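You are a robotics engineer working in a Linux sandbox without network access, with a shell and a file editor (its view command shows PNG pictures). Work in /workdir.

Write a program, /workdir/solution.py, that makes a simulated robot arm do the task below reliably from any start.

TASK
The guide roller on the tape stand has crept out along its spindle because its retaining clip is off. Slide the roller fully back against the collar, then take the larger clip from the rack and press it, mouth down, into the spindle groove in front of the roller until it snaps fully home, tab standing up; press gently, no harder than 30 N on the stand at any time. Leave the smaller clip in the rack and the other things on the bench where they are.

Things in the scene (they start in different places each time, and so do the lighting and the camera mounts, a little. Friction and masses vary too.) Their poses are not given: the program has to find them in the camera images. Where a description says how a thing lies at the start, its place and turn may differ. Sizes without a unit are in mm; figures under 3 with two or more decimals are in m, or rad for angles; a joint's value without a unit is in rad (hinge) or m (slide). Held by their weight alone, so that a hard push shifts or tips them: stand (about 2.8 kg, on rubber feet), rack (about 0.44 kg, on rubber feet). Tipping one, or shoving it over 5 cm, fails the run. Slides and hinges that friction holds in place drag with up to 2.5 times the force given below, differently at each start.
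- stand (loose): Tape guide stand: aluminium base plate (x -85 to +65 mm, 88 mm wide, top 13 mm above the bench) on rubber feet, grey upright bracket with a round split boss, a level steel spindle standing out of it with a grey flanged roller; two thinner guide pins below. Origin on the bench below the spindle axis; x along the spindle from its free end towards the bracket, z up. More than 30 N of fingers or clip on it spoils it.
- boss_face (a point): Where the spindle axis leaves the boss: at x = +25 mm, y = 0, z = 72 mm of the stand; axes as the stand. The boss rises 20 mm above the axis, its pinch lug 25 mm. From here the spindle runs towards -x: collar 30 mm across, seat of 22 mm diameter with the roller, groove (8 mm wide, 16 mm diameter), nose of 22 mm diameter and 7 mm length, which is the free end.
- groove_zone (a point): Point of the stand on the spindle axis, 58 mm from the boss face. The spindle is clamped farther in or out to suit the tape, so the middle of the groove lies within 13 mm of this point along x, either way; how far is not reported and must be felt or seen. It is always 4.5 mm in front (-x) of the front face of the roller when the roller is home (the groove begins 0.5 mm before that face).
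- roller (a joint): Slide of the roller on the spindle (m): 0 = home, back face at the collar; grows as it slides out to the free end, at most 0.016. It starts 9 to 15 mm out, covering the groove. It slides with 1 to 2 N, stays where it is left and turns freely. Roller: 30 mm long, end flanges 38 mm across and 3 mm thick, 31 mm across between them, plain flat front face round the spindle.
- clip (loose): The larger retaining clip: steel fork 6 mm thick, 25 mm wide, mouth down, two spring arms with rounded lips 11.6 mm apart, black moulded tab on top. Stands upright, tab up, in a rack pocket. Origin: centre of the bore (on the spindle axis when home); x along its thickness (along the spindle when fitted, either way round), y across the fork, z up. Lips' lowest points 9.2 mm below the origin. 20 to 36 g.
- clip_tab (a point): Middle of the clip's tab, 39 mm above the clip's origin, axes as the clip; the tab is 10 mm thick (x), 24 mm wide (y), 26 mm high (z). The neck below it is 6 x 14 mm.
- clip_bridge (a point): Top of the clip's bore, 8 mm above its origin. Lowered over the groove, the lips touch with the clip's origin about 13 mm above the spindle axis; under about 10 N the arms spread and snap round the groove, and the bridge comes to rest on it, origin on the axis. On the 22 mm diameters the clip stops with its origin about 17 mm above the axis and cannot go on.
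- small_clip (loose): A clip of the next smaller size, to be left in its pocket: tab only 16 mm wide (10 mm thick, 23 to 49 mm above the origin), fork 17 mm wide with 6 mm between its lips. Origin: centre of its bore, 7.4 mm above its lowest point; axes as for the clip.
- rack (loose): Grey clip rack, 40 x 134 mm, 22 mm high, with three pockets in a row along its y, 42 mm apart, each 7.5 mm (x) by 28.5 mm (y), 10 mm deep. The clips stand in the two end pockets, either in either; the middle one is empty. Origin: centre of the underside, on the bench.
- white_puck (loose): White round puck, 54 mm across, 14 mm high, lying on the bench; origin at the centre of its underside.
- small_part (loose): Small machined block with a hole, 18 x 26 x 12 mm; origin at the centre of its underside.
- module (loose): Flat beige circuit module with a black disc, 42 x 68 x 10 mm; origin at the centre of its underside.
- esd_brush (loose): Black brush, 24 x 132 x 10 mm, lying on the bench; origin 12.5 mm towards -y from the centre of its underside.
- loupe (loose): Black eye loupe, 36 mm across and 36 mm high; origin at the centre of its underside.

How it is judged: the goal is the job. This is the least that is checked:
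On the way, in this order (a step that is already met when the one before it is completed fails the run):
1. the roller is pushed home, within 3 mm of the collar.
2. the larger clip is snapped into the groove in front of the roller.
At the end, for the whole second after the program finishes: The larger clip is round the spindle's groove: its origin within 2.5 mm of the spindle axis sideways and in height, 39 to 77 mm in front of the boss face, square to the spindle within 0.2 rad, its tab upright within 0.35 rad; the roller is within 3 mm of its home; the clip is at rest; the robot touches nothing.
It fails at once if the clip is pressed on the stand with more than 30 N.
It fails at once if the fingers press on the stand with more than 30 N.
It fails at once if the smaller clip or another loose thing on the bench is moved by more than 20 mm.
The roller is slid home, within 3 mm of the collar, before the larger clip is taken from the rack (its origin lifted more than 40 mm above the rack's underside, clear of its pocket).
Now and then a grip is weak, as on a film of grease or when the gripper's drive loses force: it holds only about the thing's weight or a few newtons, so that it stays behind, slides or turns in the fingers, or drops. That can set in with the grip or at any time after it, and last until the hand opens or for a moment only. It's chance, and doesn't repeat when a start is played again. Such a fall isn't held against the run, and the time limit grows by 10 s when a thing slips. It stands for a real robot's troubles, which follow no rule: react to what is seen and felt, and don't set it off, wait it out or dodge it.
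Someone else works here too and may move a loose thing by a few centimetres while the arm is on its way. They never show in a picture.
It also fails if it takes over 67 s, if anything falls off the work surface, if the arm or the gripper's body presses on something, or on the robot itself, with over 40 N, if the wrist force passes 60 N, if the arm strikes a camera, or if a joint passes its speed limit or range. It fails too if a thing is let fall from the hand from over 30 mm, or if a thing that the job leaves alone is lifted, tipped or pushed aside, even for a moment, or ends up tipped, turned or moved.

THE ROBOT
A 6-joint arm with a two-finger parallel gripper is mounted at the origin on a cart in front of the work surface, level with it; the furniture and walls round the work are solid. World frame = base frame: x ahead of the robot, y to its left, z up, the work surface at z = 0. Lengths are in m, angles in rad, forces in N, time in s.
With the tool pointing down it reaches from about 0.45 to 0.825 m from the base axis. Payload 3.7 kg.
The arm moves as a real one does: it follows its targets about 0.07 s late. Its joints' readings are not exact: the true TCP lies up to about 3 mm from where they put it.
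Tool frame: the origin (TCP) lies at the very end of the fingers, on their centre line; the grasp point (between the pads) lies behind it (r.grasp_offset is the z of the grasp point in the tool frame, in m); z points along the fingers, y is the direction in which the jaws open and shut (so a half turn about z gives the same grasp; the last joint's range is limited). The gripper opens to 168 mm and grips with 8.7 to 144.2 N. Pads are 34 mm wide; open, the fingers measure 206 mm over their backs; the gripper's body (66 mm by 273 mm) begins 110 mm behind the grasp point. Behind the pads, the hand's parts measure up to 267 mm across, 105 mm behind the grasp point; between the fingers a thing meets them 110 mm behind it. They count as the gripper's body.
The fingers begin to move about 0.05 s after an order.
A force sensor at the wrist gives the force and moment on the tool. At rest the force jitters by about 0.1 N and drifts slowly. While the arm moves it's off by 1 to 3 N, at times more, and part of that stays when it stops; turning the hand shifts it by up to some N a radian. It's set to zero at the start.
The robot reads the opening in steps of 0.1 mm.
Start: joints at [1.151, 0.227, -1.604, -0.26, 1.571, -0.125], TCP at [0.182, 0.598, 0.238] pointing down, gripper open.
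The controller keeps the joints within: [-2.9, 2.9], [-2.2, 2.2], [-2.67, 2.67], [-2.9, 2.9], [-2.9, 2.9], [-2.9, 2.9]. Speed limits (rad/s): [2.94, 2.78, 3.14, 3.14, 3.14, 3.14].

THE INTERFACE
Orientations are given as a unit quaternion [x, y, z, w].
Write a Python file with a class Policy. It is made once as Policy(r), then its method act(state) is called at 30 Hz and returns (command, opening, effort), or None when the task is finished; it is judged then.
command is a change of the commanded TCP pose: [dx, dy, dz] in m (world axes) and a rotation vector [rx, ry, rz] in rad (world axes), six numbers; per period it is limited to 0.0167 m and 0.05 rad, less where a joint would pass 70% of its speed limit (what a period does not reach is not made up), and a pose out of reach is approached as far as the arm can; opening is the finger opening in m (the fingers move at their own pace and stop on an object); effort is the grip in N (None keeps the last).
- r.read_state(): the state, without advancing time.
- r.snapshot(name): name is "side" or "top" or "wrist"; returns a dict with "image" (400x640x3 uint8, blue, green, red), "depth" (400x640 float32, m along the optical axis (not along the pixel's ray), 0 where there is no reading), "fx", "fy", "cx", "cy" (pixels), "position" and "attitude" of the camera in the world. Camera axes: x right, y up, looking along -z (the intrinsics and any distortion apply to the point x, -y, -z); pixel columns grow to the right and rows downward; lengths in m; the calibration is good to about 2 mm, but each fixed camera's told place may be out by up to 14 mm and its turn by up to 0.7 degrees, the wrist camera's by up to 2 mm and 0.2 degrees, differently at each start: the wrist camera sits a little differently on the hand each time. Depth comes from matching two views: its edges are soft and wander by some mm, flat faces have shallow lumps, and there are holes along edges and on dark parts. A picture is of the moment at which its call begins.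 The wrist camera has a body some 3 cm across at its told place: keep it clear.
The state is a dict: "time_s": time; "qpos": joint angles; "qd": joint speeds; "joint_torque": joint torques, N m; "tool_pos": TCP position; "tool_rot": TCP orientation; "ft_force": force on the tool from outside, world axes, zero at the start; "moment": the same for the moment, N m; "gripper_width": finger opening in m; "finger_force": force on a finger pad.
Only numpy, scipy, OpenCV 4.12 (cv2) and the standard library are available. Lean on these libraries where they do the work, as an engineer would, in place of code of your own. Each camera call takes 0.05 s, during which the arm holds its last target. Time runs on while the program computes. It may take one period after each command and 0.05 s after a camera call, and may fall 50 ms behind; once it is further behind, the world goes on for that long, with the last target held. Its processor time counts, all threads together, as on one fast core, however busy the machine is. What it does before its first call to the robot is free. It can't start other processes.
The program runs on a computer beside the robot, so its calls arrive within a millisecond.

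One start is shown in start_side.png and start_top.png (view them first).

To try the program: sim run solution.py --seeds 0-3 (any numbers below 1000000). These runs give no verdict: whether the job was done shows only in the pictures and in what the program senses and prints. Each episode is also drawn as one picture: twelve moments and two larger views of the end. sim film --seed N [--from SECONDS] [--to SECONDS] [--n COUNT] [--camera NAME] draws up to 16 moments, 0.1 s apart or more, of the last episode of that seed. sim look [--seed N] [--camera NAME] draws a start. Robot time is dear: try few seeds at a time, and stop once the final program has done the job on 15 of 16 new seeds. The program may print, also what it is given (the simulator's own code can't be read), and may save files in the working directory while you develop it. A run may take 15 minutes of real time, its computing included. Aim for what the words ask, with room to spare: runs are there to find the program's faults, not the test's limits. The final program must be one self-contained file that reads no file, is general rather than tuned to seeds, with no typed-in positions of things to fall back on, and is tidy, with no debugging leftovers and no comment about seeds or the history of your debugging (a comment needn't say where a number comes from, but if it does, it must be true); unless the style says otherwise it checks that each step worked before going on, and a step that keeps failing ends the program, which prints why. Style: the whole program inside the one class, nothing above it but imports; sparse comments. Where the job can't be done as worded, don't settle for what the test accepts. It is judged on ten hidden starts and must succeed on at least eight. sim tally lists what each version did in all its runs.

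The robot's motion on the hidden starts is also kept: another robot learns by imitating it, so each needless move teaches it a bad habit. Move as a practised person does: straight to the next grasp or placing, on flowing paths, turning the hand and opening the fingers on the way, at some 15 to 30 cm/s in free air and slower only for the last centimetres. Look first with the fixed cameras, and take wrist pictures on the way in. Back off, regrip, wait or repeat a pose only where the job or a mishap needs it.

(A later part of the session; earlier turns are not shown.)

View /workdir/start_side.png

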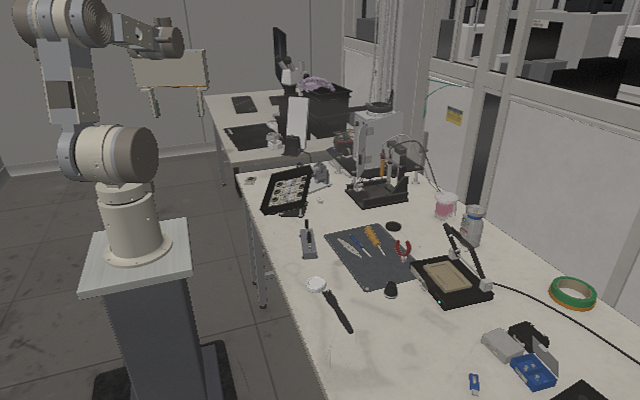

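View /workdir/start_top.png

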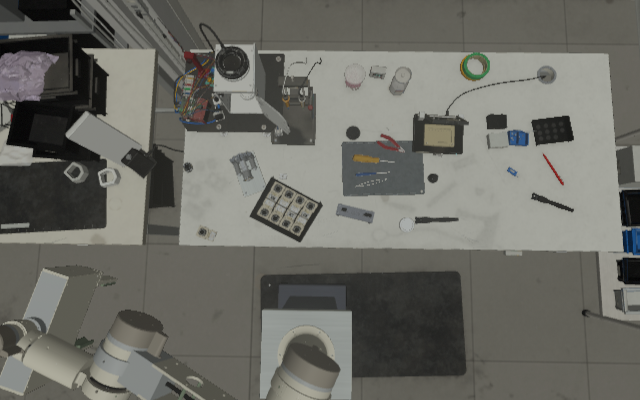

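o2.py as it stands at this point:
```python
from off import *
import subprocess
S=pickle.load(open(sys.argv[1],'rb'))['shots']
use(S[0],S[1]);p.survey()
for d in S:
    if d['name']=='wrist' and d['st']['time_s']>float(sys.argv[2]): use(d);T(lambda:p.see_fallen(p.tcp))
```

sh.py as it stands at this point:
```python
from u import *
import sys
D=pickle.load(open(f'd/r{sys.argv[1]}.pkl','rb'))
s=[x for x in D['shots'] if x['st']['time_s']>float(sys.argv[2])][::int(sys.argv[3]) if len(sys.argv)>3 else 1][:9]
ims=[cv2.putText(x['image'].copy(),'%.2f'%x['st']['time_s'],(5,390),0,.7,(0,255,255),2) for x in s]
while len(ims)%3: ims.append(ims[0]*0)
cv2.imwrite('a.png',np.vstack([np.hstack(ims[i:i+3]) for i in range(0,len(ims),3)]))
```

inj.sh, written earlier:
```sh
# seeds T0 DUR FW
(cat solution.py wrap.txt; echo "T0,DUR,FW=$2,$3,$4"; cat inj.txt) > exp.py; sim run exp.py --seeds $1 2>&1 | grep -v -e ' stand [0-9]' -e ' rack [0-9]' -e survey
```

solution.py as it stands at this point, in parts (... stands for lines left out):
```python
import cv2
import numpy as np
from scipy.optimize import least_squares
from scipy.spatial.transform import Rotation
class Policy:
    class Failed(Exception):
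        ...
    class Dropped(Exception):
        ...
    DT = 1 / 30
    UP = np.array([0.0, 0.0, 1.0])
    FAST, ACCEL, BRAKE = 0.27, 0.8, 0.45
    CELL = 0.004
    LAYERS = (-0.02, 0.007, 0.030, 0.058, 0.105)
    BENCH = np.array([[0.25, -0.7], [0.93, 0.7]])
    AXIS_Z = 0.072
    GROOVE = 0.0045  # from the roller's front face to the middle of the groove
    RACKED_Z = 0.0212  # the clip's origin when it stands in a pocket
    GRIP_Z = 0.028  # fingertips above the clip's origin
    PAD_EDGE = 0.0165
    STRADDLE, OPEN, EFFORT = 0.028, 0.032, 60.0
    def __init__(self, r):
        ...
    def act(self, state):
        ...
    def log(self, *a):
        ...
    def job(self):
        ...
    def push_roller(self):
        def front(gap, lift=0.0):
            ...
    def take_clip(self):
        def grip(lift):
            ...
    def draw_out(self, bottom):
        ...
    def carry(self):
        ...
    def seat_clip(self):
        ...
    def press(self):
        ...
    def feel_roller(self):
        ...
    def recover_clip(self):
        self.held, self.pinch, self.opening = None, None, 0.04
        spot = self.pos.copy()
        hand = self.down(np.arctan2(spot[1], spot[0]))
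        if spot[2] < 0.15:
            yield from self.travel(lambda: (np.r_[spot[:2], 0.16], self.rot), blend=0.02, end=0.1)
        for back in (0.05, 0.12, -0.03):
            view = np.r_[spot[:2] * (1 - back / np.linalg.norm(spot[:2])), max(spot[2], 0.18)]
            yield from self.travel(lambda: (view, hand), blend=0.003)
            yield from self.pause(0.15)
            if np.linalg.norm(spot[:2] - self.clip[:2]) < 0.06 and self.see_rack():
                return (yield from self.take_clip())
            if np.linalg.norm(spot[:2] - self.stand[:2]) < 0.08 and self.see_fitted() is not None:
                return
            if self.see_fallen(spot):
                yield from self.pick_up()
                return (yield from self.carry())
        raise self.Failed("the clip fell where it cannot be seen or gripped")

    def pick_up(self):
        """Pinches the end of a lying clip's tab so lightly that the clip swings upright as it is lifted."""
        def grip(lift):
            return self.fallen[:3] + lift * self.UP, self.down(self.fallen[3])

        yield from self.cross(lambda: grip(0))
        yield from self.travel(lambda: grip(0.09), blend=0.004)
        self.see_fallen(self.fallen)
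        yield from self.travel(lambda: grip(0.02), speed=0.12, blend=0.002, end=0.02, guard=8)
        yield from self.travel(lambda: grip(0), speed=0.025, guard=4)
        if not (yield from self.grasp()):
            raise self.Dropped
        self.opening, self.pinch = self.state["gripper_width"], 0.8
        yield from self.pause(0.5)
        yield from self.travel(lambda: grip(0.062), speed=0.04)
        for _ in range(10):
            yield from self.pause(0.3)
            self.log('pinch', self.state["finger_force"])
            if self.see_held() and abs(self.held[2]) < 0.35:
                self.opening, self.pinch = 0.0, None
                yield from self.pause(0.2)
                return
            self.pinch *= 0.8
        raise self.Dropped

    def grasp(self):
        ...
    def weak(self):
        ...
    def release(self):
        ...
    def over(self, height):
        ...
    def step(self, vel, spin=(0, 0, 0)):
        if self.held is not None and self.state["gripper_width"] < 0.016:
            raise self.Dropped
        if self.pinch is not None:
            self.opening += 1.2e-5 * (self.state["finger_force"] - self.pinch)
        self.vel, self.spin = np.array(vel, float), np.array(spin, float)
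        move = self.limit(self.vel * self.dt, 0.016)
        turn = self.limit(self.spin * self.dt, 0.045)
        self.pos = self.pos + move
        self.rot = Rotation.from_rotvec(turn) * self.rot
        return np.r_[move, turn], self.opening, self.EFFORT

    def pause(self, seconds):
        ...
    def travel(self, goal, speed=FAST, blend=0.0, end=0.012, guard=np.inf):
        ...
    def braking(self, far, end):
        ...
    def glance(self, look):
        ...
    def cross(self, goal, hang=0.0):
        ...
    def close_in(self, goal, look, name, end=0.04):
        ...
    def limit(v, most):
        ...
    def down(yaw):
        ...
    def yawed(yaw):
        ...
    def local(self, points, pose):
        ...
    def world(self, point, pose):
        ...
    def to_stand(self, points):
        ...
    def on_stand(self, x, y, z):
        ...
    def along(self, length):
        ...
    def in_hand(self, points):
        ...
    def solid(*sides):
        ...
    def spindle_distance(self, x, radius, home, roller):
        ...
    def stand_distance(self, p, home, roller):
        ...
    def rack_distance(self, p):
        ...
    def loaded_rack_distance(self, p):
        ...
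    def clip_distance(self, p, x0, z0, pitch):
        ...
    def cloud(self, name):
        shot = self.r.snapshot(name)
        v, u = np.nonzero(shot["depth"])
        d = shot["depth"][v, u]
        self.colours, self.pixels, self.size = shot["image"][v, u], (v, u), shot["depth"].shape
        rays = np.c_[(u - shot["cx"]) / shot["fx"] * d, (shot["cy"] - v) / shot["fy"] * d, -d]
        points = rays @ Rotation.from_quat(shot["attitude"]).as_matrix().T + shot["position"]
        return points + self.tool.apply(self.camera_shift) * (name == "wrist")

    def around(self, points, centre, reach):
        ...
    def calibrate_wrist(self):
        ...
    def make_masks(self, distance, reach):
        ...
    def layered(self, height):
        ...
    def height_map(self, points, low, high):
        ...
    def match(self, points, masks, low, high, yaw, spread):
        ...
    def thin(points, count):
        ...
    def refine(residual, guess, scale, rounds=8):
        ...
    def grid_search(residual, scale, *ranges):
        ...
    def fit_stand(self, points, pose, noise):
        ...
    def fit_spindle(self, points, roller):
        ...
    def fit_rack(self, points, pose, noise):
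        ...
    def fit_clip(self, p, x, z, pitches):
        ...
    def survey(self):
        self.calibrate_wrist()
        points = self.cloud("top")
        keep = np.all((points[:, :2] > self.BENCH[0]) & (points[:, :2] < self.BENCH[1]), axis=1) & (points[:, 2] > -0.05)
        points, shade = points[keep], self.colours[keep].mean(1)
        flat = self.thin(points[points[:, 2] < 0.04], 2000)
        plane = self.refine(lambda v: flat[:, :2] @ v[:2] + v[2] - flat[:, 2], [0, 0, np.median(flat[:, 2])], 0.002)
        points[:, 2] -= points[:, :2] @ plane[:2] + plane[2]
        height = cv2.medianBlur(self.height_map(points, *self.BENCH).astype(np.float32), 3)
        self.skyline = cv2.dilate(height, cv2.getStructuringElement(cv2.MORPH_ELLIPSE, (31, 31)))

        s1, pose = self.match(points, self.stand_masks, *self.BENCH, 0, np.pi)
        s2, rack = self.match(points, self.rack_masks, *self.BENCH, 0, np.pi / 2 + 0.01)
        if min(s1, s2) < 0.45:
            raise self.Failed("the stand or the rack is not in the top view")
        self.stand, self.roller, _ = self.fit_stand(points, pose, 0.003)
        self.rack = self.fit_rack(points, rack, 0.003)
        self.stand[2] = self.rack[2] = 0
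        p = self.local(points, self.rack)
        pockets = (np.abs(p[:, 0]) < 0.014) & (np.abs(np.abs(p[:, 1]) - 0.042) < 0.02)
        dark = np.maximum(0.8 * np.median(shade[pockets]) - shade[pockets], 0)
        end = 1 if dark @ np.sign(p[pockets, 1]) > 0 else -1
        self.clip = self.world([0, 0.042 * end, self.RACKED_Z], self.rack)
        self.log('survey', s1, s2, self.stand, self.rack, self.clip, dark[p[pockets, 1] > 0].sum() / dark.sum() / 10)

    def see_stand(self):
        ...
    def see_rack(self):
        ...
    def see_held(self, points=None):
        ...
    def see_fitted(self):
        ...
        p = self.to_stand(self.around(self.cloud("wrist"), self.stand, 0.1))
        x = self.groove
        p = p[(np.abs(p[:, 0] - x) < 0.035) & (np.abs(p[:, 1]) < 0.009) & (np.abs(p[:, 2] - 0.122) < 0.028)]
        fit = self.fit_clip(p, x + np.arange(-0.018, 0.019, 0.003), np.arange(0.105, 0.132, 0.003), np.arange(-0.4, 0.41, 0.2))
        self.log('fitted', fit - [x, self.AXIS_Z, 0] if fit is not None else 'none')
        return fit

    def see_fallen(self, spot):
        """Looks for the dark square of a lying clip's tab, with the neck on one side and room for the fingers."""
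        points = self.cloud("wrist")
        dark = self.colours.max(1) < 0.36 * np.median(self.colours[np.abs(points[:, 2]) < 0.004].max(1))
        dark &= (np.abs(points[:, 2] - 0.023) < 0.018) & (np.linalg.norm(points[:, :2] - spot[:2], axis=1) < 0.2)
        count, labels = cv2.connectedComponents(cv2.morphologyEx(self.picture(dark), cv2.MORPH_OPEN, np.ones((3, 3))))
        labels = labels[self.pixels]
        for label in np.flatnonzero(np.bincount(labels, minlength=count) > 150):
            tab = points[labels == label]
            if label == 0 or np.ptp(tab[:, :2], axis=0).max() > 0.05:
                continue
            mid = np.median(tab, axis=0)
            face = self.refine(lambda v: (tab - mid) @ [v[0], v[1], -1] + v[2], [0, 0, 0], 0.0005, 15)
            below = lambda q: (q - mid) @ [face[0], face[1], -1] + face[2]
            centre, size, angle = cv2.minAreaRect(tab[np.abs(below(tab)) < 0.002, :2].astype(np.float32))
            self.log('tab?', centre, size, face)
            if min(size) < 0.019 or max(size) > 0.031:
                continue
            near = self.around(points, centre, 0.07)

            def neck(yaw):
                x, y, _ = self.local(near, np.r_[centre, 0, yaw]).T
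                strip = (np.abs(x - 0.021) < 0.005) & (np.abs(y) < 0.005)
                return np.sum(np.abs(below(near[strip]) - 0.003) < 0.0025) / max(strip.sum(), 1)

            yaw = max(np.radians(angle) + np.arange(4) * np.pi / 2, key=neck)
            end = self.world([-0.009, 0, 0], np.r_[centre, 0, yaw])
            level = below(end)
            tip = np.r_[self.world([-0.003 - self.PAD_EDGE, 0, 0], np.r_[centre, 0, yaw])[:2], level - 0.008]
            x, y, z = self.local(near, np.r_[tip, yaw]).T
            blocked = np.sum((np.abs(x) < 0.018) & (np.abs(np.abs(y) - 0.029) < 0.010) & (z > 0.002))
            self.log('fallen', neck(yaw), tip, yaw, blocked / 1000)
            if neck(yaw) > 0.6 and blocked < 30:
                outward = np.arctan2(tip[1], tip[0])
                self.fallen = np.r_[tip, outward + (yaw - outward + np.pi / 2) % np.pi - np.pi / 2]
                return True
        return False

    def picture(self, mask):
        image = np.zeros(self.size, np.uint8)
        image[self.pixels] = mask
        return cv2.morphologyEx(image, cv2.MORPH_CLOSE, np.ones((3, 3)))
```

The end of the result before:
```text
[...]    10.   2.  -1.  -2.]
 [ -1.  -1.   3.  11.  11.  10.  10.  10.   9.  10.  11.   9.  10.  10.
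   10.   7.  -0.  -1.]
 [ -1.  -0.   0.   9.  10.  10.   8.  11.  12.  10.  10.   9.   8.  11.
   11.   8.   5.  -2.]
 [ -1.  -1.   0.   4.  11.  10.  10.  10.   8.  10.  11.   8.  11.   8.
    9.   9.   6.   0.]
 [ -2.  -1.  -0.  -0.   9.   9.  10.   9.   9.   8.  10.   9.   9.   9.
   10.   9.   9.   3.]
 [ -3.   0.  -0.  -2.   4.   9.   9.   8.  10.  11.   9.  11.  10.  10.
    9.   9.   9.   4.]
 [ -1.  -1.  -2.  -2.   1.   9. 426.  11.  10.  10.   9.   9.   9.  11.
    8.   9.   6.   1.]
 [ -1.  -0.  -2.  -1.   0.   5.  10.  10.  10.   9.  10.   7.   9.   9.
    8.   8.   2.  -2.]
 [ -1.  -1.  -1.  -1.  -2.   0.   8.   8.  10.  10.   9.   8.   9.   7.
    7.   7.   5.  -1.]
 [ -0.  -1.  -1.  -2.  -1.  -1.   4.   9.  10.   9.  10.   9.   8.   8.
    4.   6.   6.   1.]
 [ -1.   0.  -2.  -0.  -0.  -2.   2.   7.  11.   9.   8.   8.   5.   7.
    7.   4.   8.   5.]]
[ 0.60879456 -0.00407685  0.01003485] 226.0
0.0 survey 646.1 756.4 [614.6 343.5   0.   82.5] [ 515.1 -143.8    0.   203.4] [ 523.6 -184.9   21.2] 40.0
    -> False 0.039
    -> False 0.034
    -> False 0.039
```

```bash
cd /workdir; export OMP_NUM_THREADS=1 OPENBLAS_NUM_THREADS=1; sed -i 's/< 0.36 \* np.median/< 0.55 * np.median/; s/np.abs(points\[:, 2\] - 0.023) < 0.018) & (np.linalg.norm(points\[:, :2\] - spot\[:2\], axis=1) < 0.2)/np.abs(points[:, 2] - 0.023) < 0.0175) \& (np.linalg.norm(points[:, :2] - spot[:2], axis=1) < 0.25)/; s/tab\[np.abs(below(tab)) < 0.002, :2\]/tab[np.abs(below(tab)) < 0.0025, :2]/; s/for back in (0.05, 0.12, -0.03)/for back in (0.02, 0.1, -0.06)/' solution.py;  python3 o2.py d/r39363.pkl 10
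```

```text
0.0 survey 646.1 756.4 [614.6 343.5   0.   82.5] [ 515.1 -143.8    0.   203.4] [ 523.6 -184.9   21.2] 40.0
11.43 tab? [610.4  -2.9] [25.  22.5] [48.  30.7  0.1]
11.43 fallen 970.6 [627.6   6.3   1. ] 3636.2 0.0
    -> True 0.044
12.35 tab? [415.3  31.4] [29.2 51.3] [55.9 37.9  0. ]
    -> False 0.035
13.57 tab? [ 696.3 -158.1] [20.2  6.9] [ 82.5 312.9   1.4]
13.57 tab? [610.9  -3.4] [25.7 22. ] [34.4  8.9  0. ]
13.57 fallen 976.7 [628.3   5.4   0.9] 3605.5 0.0
    -> True 0.048
```

```bash
cd /workdir; sh inj.sh 13 1.25 0.3 0; python3 sh.py 39363 10
```

View /workdir/a.png

```text
seed 13: ran (14.97 s, 0.54 s of it while the program computed)
  peaks (forces smoothed over 0.04 s; joint_speed as a share of its limit): {'wrist_N': 9.05, 'joint_speed': 0.34}; upsets: ['stand was moved 32 mm at 2.1 s']
  printed:
    4.67 touch -25.9 -26.1 -38.5
    8.66 grasp 23.5 60.0
    inject 9.825 [ 0.50815053 -0.15149527  0.20602372]
    The clip has left the fingers; looking for it.
    10.29 dropped [518.9 -23.9 208.7]
    11.36 tab? [639.4  23.2] [25.6  8.7] [  7.3 -63.    0.3]
    13.62 tab? [ 694.9 -157.6] [17.5  6.8] [ 310.3 -115.8    2. ]
    13.62 tab? [640.5  22.2] [24.7  8.9] [ 27.3 -17.    0.3]
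    Stopped: the clip fell where it cannot be seen or gripped
    saved 39363
seed 13 drawn, picture: /workdir/pics/film_42_13.png
1 run
```

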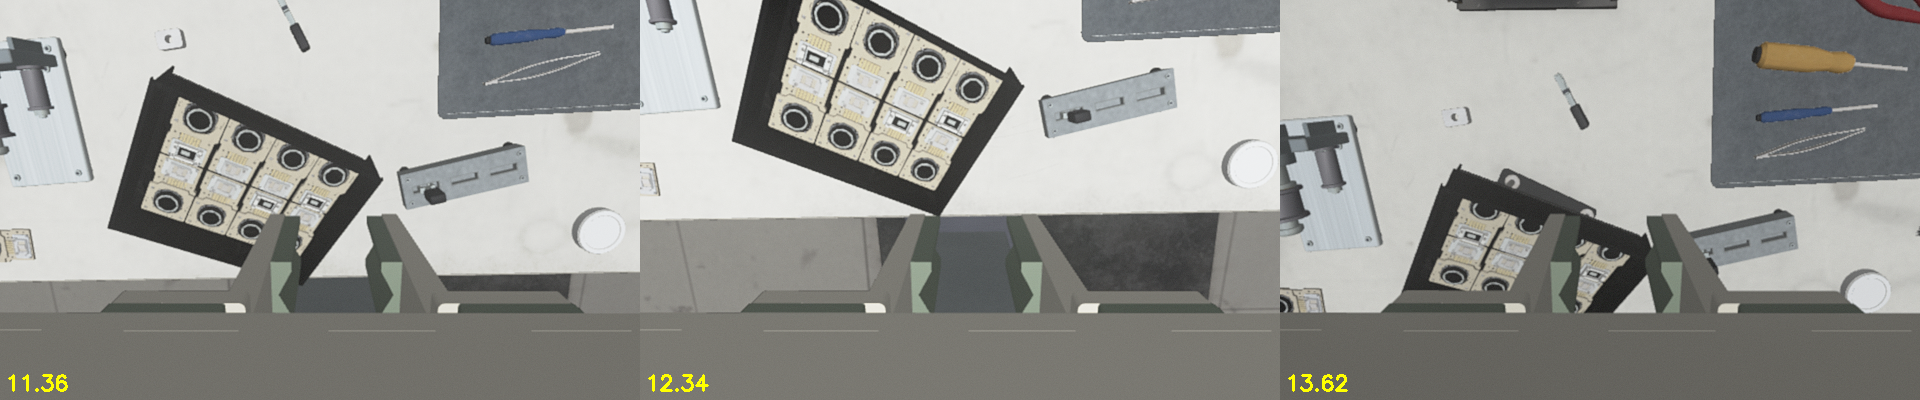

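```bash
cd /workdir; python3 - <<'E'
s=open('solution.py').read()
def rep(a,b,n=1):
    global s
    assert s.count(a)>=1,a
    s=s.replace(a,b)
rep('''            if min(size) < 0.019 or max(size) > 0.031:
                continue
''','''            on_edge = min(size) < 0.013 and abs(mid[2] - 0.024) < 0.005
            if not (0.021 < max(size) < 0.031 and (on_edge or min(size) > 0.019)):
                continue
''')
rep('''                strip = (np.abs(x - 0.021) < 0.005) & (np.abs(y) < 0.005)
                return np.sum(np.abs(below(near[strip]) - 0.003) < 0.0025) / max(strip.sum(), 1)
''','''                strip = (np.abs(x - 0.021) < 0.005) & (np.abs(y) < (0.002 if on_edge else 0.005))
                return np.sum(np.abs(below(near[strip]) - 0.003) < (0.007 if on_edge else 0.0025)) / max(strip.sum(), 1)
''')
rep('''                self.fallen = np.r_[tip,''','''                self.on_edge = on_edge
                self.fallen = np.r_[tip,''')
rep('''        yield from self.travel(lambda: grip(0), speed=0.025, guard=4)
        if not''','''        yield from self.travel(lambda: grip(0), speed=0.025, guard=4)
        if self.on_edge:
            aside = self.world([0, 0.03, 0], self.fallen), self.rot
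            yield from self.travel(lambda: aside, speed=0.05, guard=5)
            raise self.Dropped
        if not''')
open('solution.py','w').write(s)
E
sh inj.sh 13,14 0.75 0.3 0
```

```text
seed 13: ran (17.83 s, 0.55 s of it while the program computed)
  peaks (forces smoothed over 0.04 s; joint_speed as a share of its limit): {'wrist_N': 10.8, 'joint_speed': 0.3}; upsets: ['stand was moved 32 mm at 2.1 s']
  printed:
    4.65 touch -26.2 -26.1 -38.8
    8.67 grasp 23.5 60.0
    The grip is weak; gripping again.
    9.65 grasp 23.5 60.0
    12.25 held [ -0.9 -28.8  12.5]
    12.83 held [ -0.6 -28.8   2.5]
    15.42 pressed [ 0.8  0.3 -0.1] 9.9
    15.68 fitted [  1.1   0.2 -15.2]
    Done: the roller is home and the clip is seated.
    saved 39363
seed 14: ran (14.42 s, 0.55 s of it while the program computed)
  peaks (forces smoothed over 0.04 s; joint_speed as a share of its limit): {'wrist_N': 8.83, 'joint_speed': 0.37}
  printed:
    4.82 touch -29.1 -29.1 -43.2
    6.7 no clip 554.2 [ 482.7 -146.4   -2.1  297.2]
    8.55 grasp 23.5 60.0
    inject 9.2167 [ 0.46569551 -0.09649488  0.10335238]
    The clip has left the fingers; looking for it.
    9.68 dropped [475.4 -75.2 209.1]
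    10.65 no clip 748.5 [ 479.3 -136.6   -1.9  309.2]
    10.65 tab? [445.6 -29. ] [ 9.7 30.4] [-428.4  361.1    2.4]
    10.65 fallen 71.4 [427.8 -37.   22.4] 423.2 48.0
    10.65 tab? [412.2  49.1] [36.   5.8] [-1440.9   980.1    -0.4]
    11.68 no clip 791.4 [ 479.6 -137.1   -2.3  313.9]
    11.68 tab? [447.  -33.8] [ 8.7 20.3] [-388.3  609.7    1.2]
    11.68 tab? [412.7  39.2] [27.6 48.2] [-31.6  40.7   0.1]
    13.02 no clip 580.1 [ 479.1 -136.7   -1.8  314.2]
    13.02 tab? [447.1 -34.1] [10.  20.6] [-384.7  640.4    3.7]
    Stopped: the clip fell where it cannot be seen or gripped
    saved 36759
seed 13 drawn, picture: /workdir/pics/film_44_13.png
seed 14 drawn, picture: /workdir/pics/film_44_14.png
2 run
```

```bash
cd /workdir; python3 sh.py 36759 9
```

View /workdir/a.png

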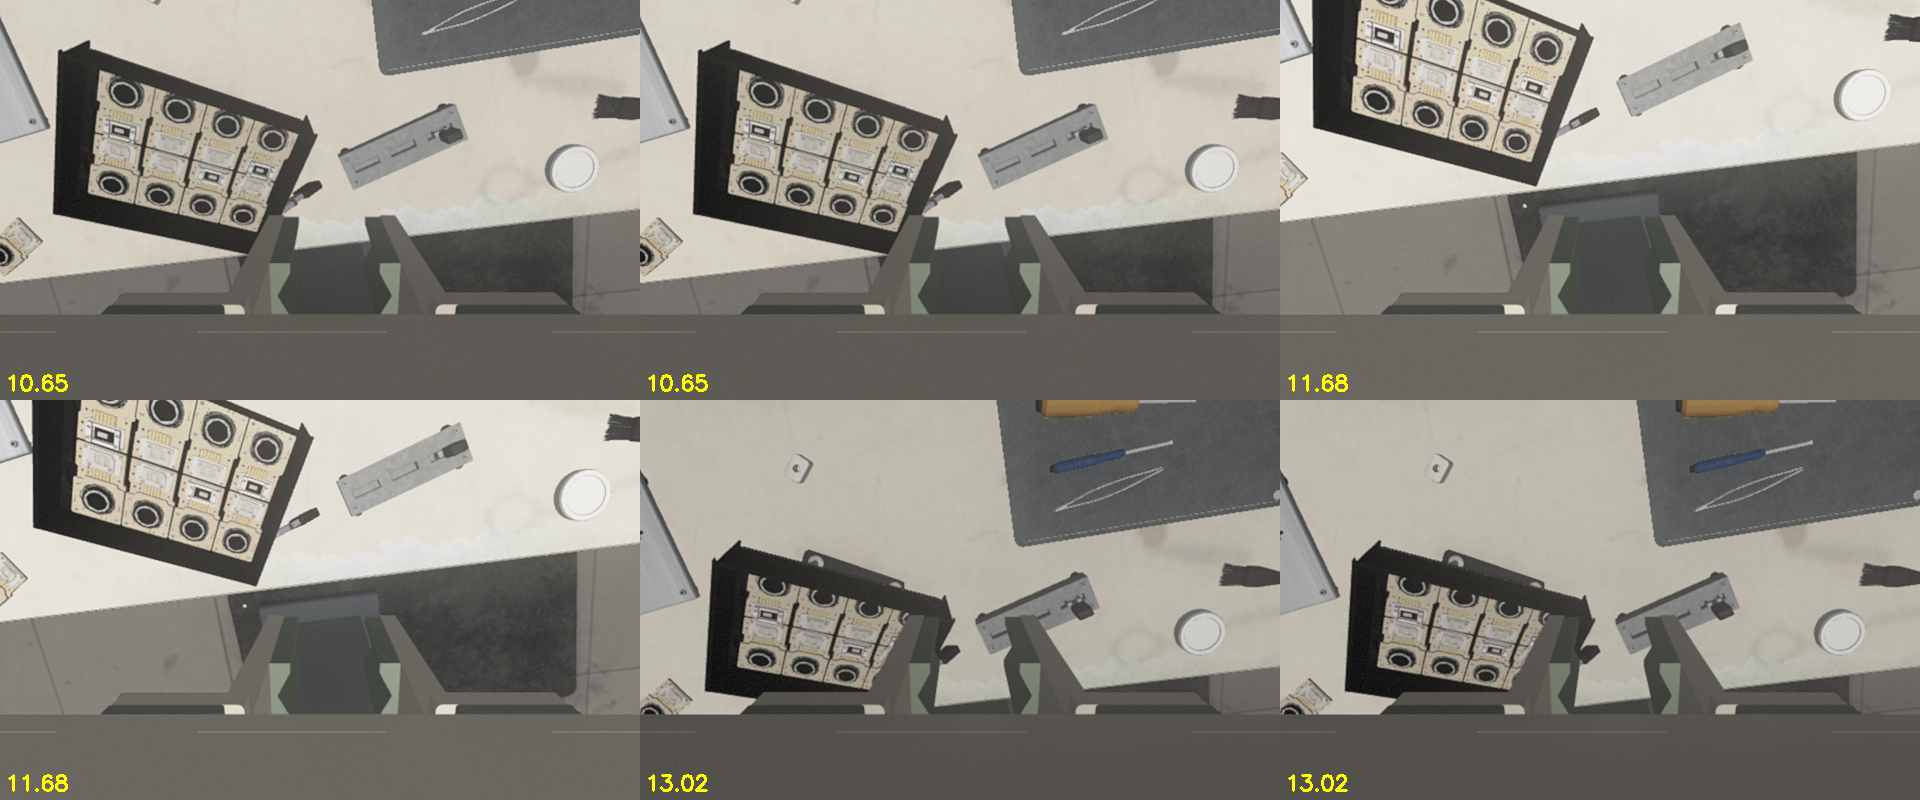

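```bash
cd /workdir; export OMP_NUM_THREADS=1 OPENBLAS_NUM_THREADS=1; python3 - <<'E'
s=open('solution.py').read()
def rep(a,b,n=1):
    global s
    assert s.count(a)>=1,a
    s=s.replace(a,b)
rep('''            mid = np.median(tab, axis=0)
            face = self.refine(lambda v: (tab - mid) @ [v[0], v[1], -1] + v[2], [0, 0, 0], 0.0005, 15)
''','''            top = tab[tab[:, 2] > np.percentile(tab[:, 2], 90) - 0.004]
            mid = np.median(top, axis=0)
            on_edge = abs(mid[2] - 0.023) < 0.004 and np.ptp(tab[:, 2]) > 0.008
            face = self.refine(lambda v: (top - mid) @ [v[0], v[1], -1] + v[2], [0, 0, 0], 0.001)
''')
rep('''            on_edge = abs(mid[2] - 0.023) < 0.004 and np.ptp(tab[:, 2]) > 0.008
''','')
rep('''            on_edge = min(size) < 0.013 and abs(mid[2] - 0.024) < 0.005
            if not (0.021''','''            on_edge = min(size) < 0.013 and abs(mid[2] - 0.023) < 0.005
            face *= not on_edge
            if not (0.020''')
rep("minlength=count) > 150)","minlength=count) > 100)")
open('solution.py','w').write(s)
E
python3 o2.py d/r36759.pkl 10;sh inj.sh 6,8,10 0.75 0.15 0
```

```text
0.0 survey 646.9 788.6 [619.8 310.2   0.  147.5] [ 483.2 -125.3    0.   331.7] [469.5 -85.6  21.2] 52.6
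10.65 tab? [444.1 -25.4] [ 8.5 23.1] [-143.4  129.2    0.2]
10.65 tab? [412.3  49.7] [36.9  5.1] [-783.1  476.8    0.2]
    -> False 0.042
10.65 tab? [444.5 -26.5] [ 8.8 24.4] [-288.3  191.7    0.1]
10.65 tab? [412.1  49.2] [35.9  5.6] [-887.3  576.6    0.4]
    -> False 0.041
11.68 tab? [445.5 -28.5] [ 8.6 14.1] [-98.  139.7  -0.3]
    -> False 0.04
11.68 tab? [445.6 -29. ] [ 9.2 14.5] [-82.6 203.1  -0.2]
11.68 tab? [412.1  38.4] [28.8 49.7] [-18.6   3.6   0. ]
    -> False 0.04
13.02 tab? [446.7 -32.5] [ 7.9 17.5] [-173.1  398.5   -0.2]
    -> False 0.047
13.02 tab? [446.5 -32. ] [10. 16.] [-320.1  316.2   -0.4]
    -> False 0.045
seed 6: stopped at 44.08 s: the program stopped with an error, or used up its computing time (44.08 s, 0.58 s of it while the program computed)
  peaks (forces smoothed over 0.04 s; joint_speed as a share of its limit): {'wrist_N': 8.55, 'joint_speed': 0.36}
  printed:
    Traceback (most recent call last):
      File "/workdir/exp.py", line 703, in act
        c=super().act(st)
      File "/workdir/exp.py", line 696, in act
        _pk.dump(dict(shots=s._shots,log=s._log,stand=s.stand,rack=s.rack),open('/workdir/d/r%s.pkl'%key,'wb'));print('saved',key)
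        ~~~~~~~~^^^^^^^^^^^^^^^^^^^^^^^^^^^^^^^^^^^^^^^^^^^^^^^^^^^^^^^^^^^^^^^^^^^^^^^^^^^^^^^^^^^^^^^^^^^^^^^
    OSError: [Errno 27] File too large
    4.72 touch -21.6 -21.6 -31.5
    9.03 grasp 23.5 60.0
    inject 9.7 [ 0.51050464 -0.28493766  0.10340355]
    The clip has left the fingers; looking for it.
    10.0 dropped [ 512.2 -284.7  183.3]
    11.23 no clip 668.8 [ 516.5 -326.9   -1.9  138.6]
    11.23 tab? [ 506.5 -326.9] [22.8 26.1] [  5.9 -49.9  -0. ]
    11.23 fallen 970.3 [ 507.4 -346.4   23.2] 1616.3 0.0
    12.67 tab? [ 641.9 -456.8] [24.7 25.6] [-26.2  21.7   0. ]
    12.67 fallen 0.0 [ 628.9 -471.4   23.1] 839.8 0.0
    12.67 tab? [ 743.7 -318.1] [31.8  8.3] [-62.5 -58.8   0.1]
    12.67 tab? [ 506.1 -328.3] [22. 26.] [ -4.2 -53.    0. ]
    12.67 fallen 982.9 [ 507.5 -347.8   24. ] 1640.8 97.0
    12.67 tab? [ 685.7 -251.2] [ 5.  17.8] [ -23.3 -347.3    0. ]
    14.75 grasp 23.0 59.9
    17.22 pinch 0.0
    17.22 held [  42.   -34.9 -791.6]
    17.57 pinch 0.0
    17.57 held [   49.9   -22.3 -1313. ]
    17.92 pinch 0.0
    17.92 held [  41.4  -34.  -807.9]
    18.27 pinch 0.0
    18.27 held [   50.5   -21.5 -1332.2]
    18.62 pinch 0.0
    18.62 held [  41.1  -35.4 -744. ]
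    18.97 pinch 0.0
    18.97 held [  41.1  -36.4 -690.6]
    19.32 pinch 0.0
    19.32 held [  24.8  -19.3 -871.1]
    19.67 pinch 0.0
    19.67 held [  25.1  -19.2 -877.8]
    20.02 pinch 0.0
    20.02 held [  40.6  -36.3 -688.2]
    20.37 pinch 0.0
    20.37 held [  40.8  -35.6 -726.7]
    The clip has left the fingers; looking for it.
    20.37 dropped [ 507.6 -346.    86. ]
    22.28 tab? [ 736.7 -273.4] [26.8  3.2] [ 780.9 -288.1   -0.4]
    22.28 tab? [ 506.5 -327.3] [23.  26.4] [-19.9 -43.   -0. ]
    22.28 fallen 989.7 [ 507.8 -346.8   23.7] 1638.1 34.0
    23.23 tab? [ 682.7 -193.1] [44.7  3.1] [-0.1 -0.1 -0. ]
    23.23 tab? [ 506.6 -326.5] [22.6 25.3] [  1.1 -44.2   0. ]
    23.23 fallen 982.5 [ 508.5 -345.9   23.3] 1672.1 0.0
    24.48 tab? [ 495.  -480.8] [54.2 21.6] [-3.6  1.9  0. ]
    24.48 tab? [ 642.3 -456.4] [24.5 25.7] [-49.1   7.9   0. ]
    24.48 fallen 0.0 [ 627.4 -469.1   23.4] 706.0 0.0
    24.48 tab? [ 744.1 -317.4] [33.8  7.6] [-47.6 -77.3   0.2]
    24.48 tab? [ 506.1 -328.1] [22.  27.1] [ -2.4 -45.6   0.1]
    24.48 fallen 967.2 [ 507.1 -347.6   23.9] 1621.5 99.0
    24.48 tab? [ 683.9 -246.4] [ 9.6 23.4] [ 71.9 -64.8   0.1]
    26.57 grasp 23.0 60.0
    29.03 pinch 0.0
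    29.03 held [  41.4  -36.6 -704.1]
    29.38 pinch 0.0
    29.38 held [  40.6  -38.3 -612.5]
    29.73 pinch 0.0
    29.73 held [  41.8  -34.3 -803. ]
    30.08 pinch 0.0
    30.08 held [  41.6  -34.5 -792.6]
    30.43 pinch 0.0
    30.43 held [  41.8  -37.6 -659.5]
    30.78 pinch 0.0
    30.78 held [  40.   -38.  -622.4]
    31.13 pinch 0.0
    31.13 held [  41.4  -36.1 -711.1]
    31.48 pinch 0.0
    31.48 held [  42.3  -34.6 -783.9]
    31.83 pinch 0.0
    31.83 held [  39.9  -39.  -569.1]
    32.18 pinch 0.0
    32.18 held [  25.6  -19.1 -881.1]
    The clip has left the fingers; looking for it.
    32.18 dropped [ 508.8 -345.5   86.2]
    34.07 no clip 634.4 [ 516.6 -326.2   -1.5  133. ]
    34.07 tab? [ 736.4 -273.2] [29.8  3.5] [ 940.9 -409.7   -0.8]
    34.07 tab? [ 681.4 -208. ] [36.8  2.2] [-510.   -16.2   -0.2]
    34.07 tab? [ 506.6 -327.5] [23.5 26.6] [ -8.  -52.6   0.1]
    34.07 fallen 948.5 [ 508.8 -346.8   23.8] 1686.0 32.0
    35.07 no clip 698.6 [ 516.9 -325.8   -1.9  140.4]
    35.07 tab? [ 682.8 -192.3] [48.6  3.1] [-94.9   7.4   0. ]
    35.07 tab? [ 507.1 -326.7] [22.1 25.9] [ -3.7 -55.1   0.1]
    35.07 fallen 948.3 [ 509.6 -346.1   23.5] 1702.3 0.0
    36.33 tab? [ 641.6 -456.3] [25.6 25.5] [-18.8  15.9  -0. ]
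    36.33 fallen 0.0 [ 627.3 -469.6   23.1] 746.8 0.0
    36.33 tab? [ 744.8 -316.8] [36.3  7.8] [ -26.7 -103.1    0.2]
    36.33 tab? [ 506.8 -328.2] [22.5 27.1] [ -5.6 -47.    0. ]
    36.33 fallen 1000.0 [ 508.4 -347.7   24. ] 1653.6 101.0
    36.33 tab? [ 682.5 -243.9] [12.1 28.1] [163.8  23.9  -0.5]
    38.42 grasp 23.0 60.0
    40.88 pinch 0.0
    40.88 held [  28.6  -22.7 -901. ]
    41.23 pinch 0.0
    41.23 held [  25.2  -19.1 -927.3]
    41.58 pinch 0.0
    41.58 held [  25.7  -19.5 -899.8]
    41.93 pinch 0.0
    41.93 held [  25.4  -19.5 -919.7]
    42.28 pinch 0.0
    42.28 held [  41.   -38.4 -618.7]
    42.63 pinch 0.0
    42.63 held [  40.4  -38.9 -588.8]
    42.98 pinch 0.0
    42.98 held [  41.2  -37.1 -672.7]
    43.33 pinch 0.0
    43.33 held [  41.2  -38.2 -627.5]
    43.68 pinch 0.0
    43.68 held [  41.5  -36.5 -714.3]
    44.03 pinch 0.0
    44.03 held [   50.7   -21.  -1360.5]
    The clip has left the fingers; looking for it.
    44.03 dropped [ 509.9 -345.6   86.4]
    Stopped: the clip keeps slipping out of the fingers
seed 8: ran (26.54 s, 0.61 s of it while the program computed)
  peaks (forces smoothed over 0.04 s; joint_speed as a share of its limit): {'wrist_N': 8.99, 'joint_speed': 0.35}; upsets: ['stand was moved 16 mm at 3.0 s']
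  printed:
    5.83 touch -26.3 -26.3 -39.5
    9.74 grasp 23.5 60.0
    inject 10.4083 [ 0.48596633 -0.19390528  0.10358201]
    The clip has left the fingers; looking for it.
    10.71 dropped [ 489.6 -191.6  183.1]
    11.54 no clip 742.0 [ 470.5 -233.8   -1.7 -388.7]
    11.54 tab? [ 501.8 -422.7] [23.4 20.3] [-24.2 -30.8  -0.1]
    11.54 fallen 1000.0 [ 502.7 -442.2   -0.5] 1618.3 0.0
    13.38 tab? [ 598.5 -483.3] [25.7 24.9] [-15.5 -26.9   0. ]
    13.38 fallen 0.0 [ 579.  -483.7   23.5] 21.5 0.0
    15.46 grasp 22.5 60.0
    17.93 pinch 0.0
    17.93 held none
    18.27 pinch 0.0
    18.27 held none
    18.62 pinch 0.0
    18.62 held none
    18.98 pinch 0.0
    18.98 held none
    19.32 pinch 0.0
    19.32 held none
    19.68 pinch 0.0
    19.68 held none
    20.02 pinch 0.0
    20.02 held none
    20.38 pinch 0.0
    20.38 held none
    20.73 pinch 0.0
    20.73 held none
    21.07 pinch 0.0
    21.07 held none
    The clip has left the fingers; looking for it.
    21.07 dropped [ 502.9 -441.8   62.4]
    22.99 tab? [ 598.3 -482.6] [25.  24.4] [-26.5  -5.3   0. ]
    22.99 fallen 0.0 [ 585.  -496.9   23.4] 821.0 0.0
    22.99 tab? [ 519.9 -264.5] [27.3 23.6] [-4.3 12.1  0. ]
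    22.99 fallen 987.0 [ 513.1 -282.7    0.9] 1213.2 154.0
    22.99 tab? [ 483.3 -255.8] [37.7  2.9] [  77.1 -137.8    0.2]
    23.94 tab? [ 520.  -264.1] [26.5 23.2] [ 10.  -25.9  -0. ]
    23.94 fallen 853.9 [ 513.7 -282.5    0.6] 1240.7 128.0
    23.94 tab? [ 469.3 -283.8] [54.3 21.7] [-62.2  -5.9   0.2]
    25.19 tab? [ 599.  -483.2] [25.2 25.8] [-25.2   6.   -0. ]
    25.19 fallen 0.0 [ 583.9 -495.7   23.6] 692.8 23.0
    Stopped: the clip fell where it cannot be seen or gripped
    saved 36775
seed 10: ran (21.98 s, 0.6 s of it while the program computed)
  peaks (forces smoothed over 0.04 s; joint_speed as a share of its limit): {'wrist_N': 10.38, 'joint_speed': 0.35}
  printed:
    4.83 touch -18.2 -18.5 -32.0
    9.22 grasp 23.5 60.0
    inject 9.8833 [ 0.47829752 -0.2609603   0.10407988]
    The clip has left the fingers; looking for it.
    10.18 dropped [ 480.9 -258.3  182. ]
    13.47 grasp 23.5 60.0
    16.47 held [ -0.6 -29.1  26. ]
    17.02 held [ -0.4 -29.1  21.6]
    19.57 pressed [ 0.6  0.2 -0. ] 8.5
    19.83 fitted [ 1.1  0.2 -2. ]
    Done: the roller is home and the clip is seated.
    saved 38223
seed 6 drawn, picture: /workdir/pics/film_47_6.png
seed 8 drawn, picture: /workdir/pics/film_47_8.png
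seed 10 drawn, picture: /workdir/pics/film_47_10.png
3 run
```

```bash
cd /workdir; export OMP_NUM_THREADS=1 OPENBLAS_NUM_THREADS=1; python3 - <<'E'
s=open('solution.py').read()
def rep(a,b,n=1):
    global s
    assert s.count(a)>=1,a
    s=s.replace(a,b)
def cut(a,b,new):
    global s
    i=s.index(a);j=s.index(b,i) if b else len(s)
    s=s[:i]+new+s[j:]
rep('self.opening += 1.2e-5 * (self.state["finger_force"] - self.pinch)','self.opening += 8e-6 * min(self.state["finger_force"] - self.pinch, 6)')
rep('''        yield from self.pause(0.5)
''','''        yield from self.pause(0.8)
''')
rep('''        self.colours, self.pixels, self.size = shot["image"][v, u], (v, u), shot["depth"].shape
''','''        self.shot = shot
''')
rep("points, shade = points[keep], self.colours[keep].mean(1)",'''points, shade = points[keep], self.shot["image"][self.shot["depth"] != 0][keep].mean(1)''')
rep("None, None, 0.04\n","None, None, 0.034\n")
cut("    def see_fallen","",'''    def see_fallen(self, spot):
        """Looks for the dark tab of a clip that lies near the spot."""
        points = self.cloud("wrist")
        depth, square = self.shot["depth"], np.ones((3, 3), np.uint8)
        seen = depth != 0
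        shade = self.shot["image"][seen].max(1)
        dark = shade < 0.55 * np.median(shade[np.abs(points[:, 2]) < 0.004])
        solid = cv2.morphologyEx(depth, cv2.MORPH_GRADIENT, square)[seen] < 0.012
        mask = np.zeros(depth.shape, np.uint8)
        mask[seen] = dark & (np.abs(points[:, 2] - 0.023) < 0.0175)
        mask = cv2.morphologyEx(cv2.morphologyEx(mask, cv2.MORPH_CLOSE, square), cv2.MORPH_OPEN, square)
        labels = cv2.connectedComponents(mask)[1][seen]
        for label in 1 + np.flatnonzero(np.bincount(labels)[1:] > 100):
            tab = points[(labels == label) & dark]
            mid = np.median(tab, axis=0)
            if np.ptp(tab[:, :2], axis=0).max() < 0.05 and np.linalg.norm(mid[:2] - spot[:2]) < 0.25:
                near = solid & (np.linalg.norm(points - mid, axis=1) < 0.15)
                if self.plan_pick(tab, points[near], dark[near]):
                    return True
        return False

    def plan_pick(self, tab, points, dark):
        """Accepts a tab of the right size with a steel neck on one side only and room for the fingers."""
        top = tab[tab[:, 2] > np.percentile(tab[:, 2], 90) - 0.004]
        mid = np.median(top, axis=0)
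        slope = self.refine(lambda v: (top - mid) @ [*v, -1], [0, 0], 0.001)
        below = lambda q: (q - mid) @ [*slope, -1]
        centre, size, angle = cv2.minAreaRect(tab[np.abs(below(tab)) < 0.0025, :2].astype(np.float32))
        on_edge = min(size) < 0.013 and abs(mid[2] - 0.023) < 0.005
        self.log('tab?', centre, size, slope, mid[2])
        if not (0.020 < max(size) < 0.031 and (on_edge or min(size) > 0.019)):
            return False
        slope *= not on_edge
        poses = [np.r_[centre, 0, np.radians(angle) + k * np.pi / 2] for k in range(4)]
        necks = []
        for pose in poses:
            x, y, _ = self.local(points, pose).T
            strip = (np.abs(x - 0.023) < 0.006) & (np.abs(y) < (0.003 if on_edge else 0.005))
            level = np.abs(below(points[strip]) - 0.003) < (0.007 if on_edge else 0.0025)
            necks.append(np.sum(level & ~dark[strip]) / max(strip.sum(), 5))
        pose = poses[np.argmax(necks)]
        tip = self.world([-0.003 - self.PAD_EDGE, 0, below(self.world([-0.009, 0, 0], pose)) - 0.008], pose)
        x, y, z = self.local(points, np.r_[tip, pose[3]]).T
        aside = np.abs(x) < 0.018, np.abs(np.abs(y) - 0.027) < (0.01 + 0.005 * on_edge)
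        blocked = np.sum(aside[0] & aside[1] & (z > 0.002) & (z < 0.1))
        self.log('fallen', necks, tip, pose[3], blocked / 1000)
        if sorted(necks)[-1] < 0.5 or sorted(necks)[-2] > 0.3 or blocked > 20:
            return False
        outward = np.arctan2(tip[1], tip[0])
        self.fallen = np.r_[tip, outward + (pose[3] - outward + np.pi / 2) % np.pi - np.pi / 2]
        self.on_edge = on_edge
        return True
''')
rep('''        aside = np.abs(x) < 0.018, np.abs(np.abs(y) - 0.027) < (0.01 + 0.005 * on_edge)
        blocked = np.sum(aside[0] & aside[1] & (z > 0.002) & (z < 0.1))
''','''        fingers = (np.abs(x) < 0.018) & (np.abs(y) > 0.017) & (np.abs(y) < (0.06 if on_edge else 0.037))
        blocked = np.sum(fingers & (z > 0.002) & (z < 0.1))
''')
rep("self.world([0, 0.03, 0], self.fallen)","self.world([0, 0.022, 0], self.fallen)")
rep('''        self.see_fallen(self.fallen)
''','''        if not self.see_fallen(self.fallen):
            raise self.Dropped
''')
open('solution.py','w').write(s)
w=open('wrap.txt').read()
w=w.replace("shots=s._shots,","shots=s._shots[:2]+s._shots[2:][-22:],")
open('wrap.txt','w').write(w)
E
python3 o2.py d/r36775.pkl 11 | grep -B2 -e fallen -e True;  python3 o2.py d/r39363.pkl 99 >/dev/null; sh inj.sh 6,8 0.75 0.15 0
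```

```text
0.0 survey 664.7 729.1 [660.3 232.9   0.  190.6] [ 473.2 -244.4    0.  -382.5] [ 488.9 -205.4   21.2] 52.2
11.54 tab? [ 519.1 -263.8] [24.6 22. ] [-22.4 -20.9] 8.3
11.54 fallen [945.9   0.    0.    0. ] [ 512.2 -282.     0.6] 1213.0 12.0
    -> True 0.059
11.54 tab? [ 519.1 -264. ] [24.8 22. ] [ -7.3 -27.5] 8.2
11.54 fallen [890.8   0.    0.    0. ] [ 512.3 -282.2    0.4] 1215.1 6.0
    -> True 0.051
13.38 tab? [ 598.5 -483.3] [25.7 24.9] [-15.5 -26.8] 31.4
13.38 fallen [0. 0. 0. 0.] [ 579.  -483.7   23.5] 21.5 0.0
    -> False 0.055
17.93 tab? [ 598.8 -483.2] [24.7 25.3] [-31.1  -4.6] 31.4
17.93 fallen [0. 0. 0. 0.] [ 587.  -498.7   23.6] 921.0 0.0
    -> False 0.057
18.27 tab? [ 598.5 -483.5] [25.1 24.9] [-26.3  -3.9] 31.5
18.27 fallen [0. 0. 0. 0.] [ 592.  -501.8   23.6] 1229.4 0.0
    -> False 0.058
18.62 tab? [ 599.1 -483.6] [25.6 25.1] [-31.6 -11.6] 31.4
18.62 fallen [0. 0. 0. 0.] [ 596.5 -502.9   23.5] 1438.5 0.0
    -> False 0.064
18.98 tab? [ 599.2 -482.8] [25.4 25.8] [-36.8   1.9] 31.5
18.98 fallen [0. 0. 0. 0.] [ 589.4 -499.7   23.6] 1042.0 0.0
    -> False 0.066
19.32 tab? [ 598.6 -482.7] [25.7 25.5] [-36.2 -11.7] 31.4
19.32 fallen [0. 0. 0. 0.] [ 586.4 -497.9   23.7] 896.4 0.0
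    -> False 0.062
19.68 tab? [ 598.7 -483. ] [25.5 24.9] [-20.4  -8.8] 31.5
19.68 fallen [0. 0. 0. 0.] [ 586.  -497.7   23.6] 857.6 0.0
    -> False 0.065
20.02 tab? [ 599.3 -482.7] [26.1 24.4] [-35.  -11.8] 31.5
20.02 fallen [0. 0. 0. 0.] [ 586.  -497.    23.7] 817.8 0.0
    -> False 0.06
20.38 tab? [ 598.5 -483.2] [25.4 25.7] [-28.   -9.4] 31.4
20.38 fallen [0. 0. 0. 0.] [ 591.7 -501.5   23.6] 1211.5 0.0
    -> False 0.056
20.73 tab? [ 598.7 -483.3] [26.  25.7] [-29.1  -9.1] 31.4
20.73 fallen [0. 0. 0. 0.] [ 595.8 -502.6   23.5] 1420.9 0.0
    -> False 0.058
21.07 tab? [ 599.  -482.6] [25.6 24.9] [-30.6  -8.3] 31.5
21.07 fallen [0. 0. 0. 0.] [ 588.  -498.7   23.7] 969.4 0.0
    -> False 0.059
22.99 tab? [ 598.3 -482.6] [25.  24.4] [-26.2  -5.4] 31.2
22.99 fallen [0. 0. 0. 0.] [ 585.  -496.9   23.4] 821.0 0.0
22.99 tab? [ 519.9 -264.5] [27.3 23.6] [-4.4 12.2] 9.0
22.99 fallen [988.2   0.    0.    0. ] [ 513.1 -282.7    0.9] 1213.2 6.0
    -> True 0.069
23.94 tab? [ 520.  -264.1] [26.5 23.2] [  9.9 -25.9] 8.4
23.94 fallen [825.2   0.    0.    0. ] [ 513.7 -282.5    0.6] 1240.7 3.0
    -> True 0.048
25.19 tab? [ 599.  -483.2] [25.2 25.8] [-25.    5.9] 31.4
25.19 fallen [0. 0. 0. 0.] [ 583.9 -495.7   23.6] 692.8 0.0
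seed 6: ran (20.75 s, 0.62 s of it while the program computed)
  peaks (forces smoothed over 0.04 s; joint_speed as a share of its limit): {'wrist_N': 7.62, 'joint_speed': 0.39}
  printed:
    4.68 touch -22.1 -22.1 -32.0
    9.0 grasp 23.5 59.7
    inject 9.6667 [ 0.51134083 -0.28798669  0.10346301]
    The clip has left the fingers; looking for it.
    9.97 dropped [ 513.  -287.8  183.3]
    11.2 no clip 746.9 [ 516.6 -326.4   -1.9  136.3]
    11.2 tab? [ 498.4 -196.1] [ 8.7 25.9] [-59.   12.1] 22.4
    11.2 fallen [  0.  872.3   0.    0. ] [ 500.8 -215.5   14.4] 1695.2 0.0
    12.63 tab? [ 498.2 -196.4] [ 7.6 25.9] [-28.5  12.3] 22.4
    12.63 fallen [  0.  827.2   0.    0. ] [ 500.9 -215.7   14.4] 1709.7 24.0
    The clip has left the fingers; looking for it.
    12.63 dropped [ 500.5 -214.8  109.4]
    14.58 tab? [ 632.1 -178.1] [28.2  6.2] [301.2 -17.7] 9.8
    14.58 tab? [ 499.  -195.8] [ 9.1 25.2] [-14.5   7.6] 21.9
    14.58 fallen [  0.  836.1   0.    0. ] [ 502.2 -215.    13.9] 1737.0 0.0
    16.03 tab? [ 498.3 -197. ] [ 8.8 25.9] [4.4 9.4] 22.4
    16.03 fallen [  0.  828.9   0.    0. ] [ 500.5 -216.4   14.4] 1682.8 40.0
    The clip has left the fingers; looking for it.
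    16.03 dropped [ 502.  -214.6  108.8]
    17.95 tab? [ 498.7 -196.2] [ 9.9 25.5] [23.7 15.8] 21.8
    17.95 fallen [  0.  945.5   0.    0. ] [ 501.7 -215.4   13.8] 1727.7 0.0
    19.4 tab? [ 498.2 -196.9] [ 8.4 25.5] [-3.   9.6] 22.4
    19.4 fallen [  0.  862.5   0.    0. ] [ 501.5 -216.1   14.4] 1737.0 47.0
    The clip has left the fingers; looking for it.
    19.4 dropped [ 501.4 -215.1  108.7]
    Stopped: the clip keeps slipping out of the fingers
    saved 37203
seed 8: ran (22.83 s, 0.68 s of it while the program computed)
  peaks (forces smoothed over 0.04 s; joint_speed as a share of its limit): {'wrist_N': 8.84, 'joint_speed': 0.35}; upsets: ['stand was moved 16 mm at 3.0 s']
  printed:
    5.85 touch -26.3 -26.4 -39.3
    9.77 grasp 23.5 60.0
    inject 10.4333 [ 0.48622856 -0.1939908   0.10358252]
    The clip has left the fingers; looking for it.
    10.73 dropped [ 490.  -191.2  183.1]
    11.57 no clip 697.4 [ 470.4 -234.4   -1.6 -391.7]
    11.57 tab? [ 482.  -237.3] [25.6 23.2] [-26.2 -15. ] 30.5
    11.57 fallen [911.5   0.    0.    0. ] [ 475.1 -255.6   22.8] 1209.6 0.0
    13.5 tab? [ 502.7 -419.9] [21.8 25.7] [ -7.7 -49.5] 7.4
    13.5 fallen [6.2 0.  0.  0. ] [ 496.3 -438.3   -0.2] 1236.2 0.0
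    13.5 tab? [ 481.7 -236.8] [25.8 21.9] [-13.4 -44.7] 31.6
    13.5 fallen [970.6   0.    0.    0. ] [ 475.1 -255.2   24. ] 1223.6 55.0
    13.5 tab? [ 636.1 -228.5] [ 4.3 28.8] [149.9  -6. ] 9.5
    13.5 tab? [ 680.8 -244.6] [ 8.  22.6] [-217.6    5.4] 14.5
    The clip has left the fingers; looking for it.
    13.5 dropped [ 474.2 -255.7  117.6]
    15.75 tab? [ 684.4 -174.8] [26.   2.1] [0.8 3.2] 15.0
    15.75 tab? [ 641.8 -194.3] [ 6.5 48. ] [-719.4  -43. ] 11.1
    15.75 tab? [ 481.7 -237.1] [25.9 22.8] [ -7.9 -23.7] 31.0
    15.75 fallen [955.8   0.    0.    0. ] [ 475.4 -255.6   23.2] 1243.0 0.0
    17.47 tab? [ 502.9 -419.7] [15.5 25.9] [  1.5 -63.6] 7.4
    17.47 tab? [ 481.6 -237.7] [26.7 22. ] [ -5.6 -27.9] 31.3
    17.47 fallen [980.3   0.    0.    0. ] [ 475.7 -256.3   23.5] 1260.2 41.0
    17.47 tab? [ 636.  -225.3] [ 4.  36.8] [124.9  41.3] 9.4
    17.47 tab? [ 680.2 -239. ] [ 8. 29.] [26.  32.2] 14.5
    The clip has left the fingers; looking for it.
    17.47 dropped [ 475.2 -255.1  118.4]
    19.68 tab? [ 684.1 -175.6] [26.6  2.3] [-408.7   51. ] 15.7
    19.68 tab? [ 481.9 -237.2] [25.6 23.1] [-10.3  -6.3] 30.7
    19.68 fallen [991.4   0.    0.    0. ] [ 474.9 -255.4   22.8] 1200.0 0.0
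    21.43 tab? [ 501.1 -423. ] [21.  23.4] [ -6.9 -34.2] 7.5
    21.43 fallen [0. 0. 0. 0.] [ 500.6 -442.5   -0.2] 1543.3 0.0
    21.43 tab? [ 481.8 -237.5] [26.2 21.9] [ 1.7 -7.8] 31.2
    21.43 fallen [1000.    0.    0.    0.] [ 475.5 -255.9   23.3] 1238.8 23.0
    21.43 tab? [ 635.9 -228. ] [ 4.5 30.1] [268.3  46.3] 8.9
    21.43 tab? [ 681.1 -244.6] [ 7.1 21.3] [-198.7    7.5] 14.3
    The clip has left the fingers; looking for it.
    21.43 dropped [ 474.7 -254.9  118.2]
    Stopped: the clip keeps slipping out of the fingers
    saved 36775
seed 6 drawn, picture: /workdir/pics/film_49_6.png
seed 8 drawn, picture: /workdir/pics/film_49_8.png
2 run
```

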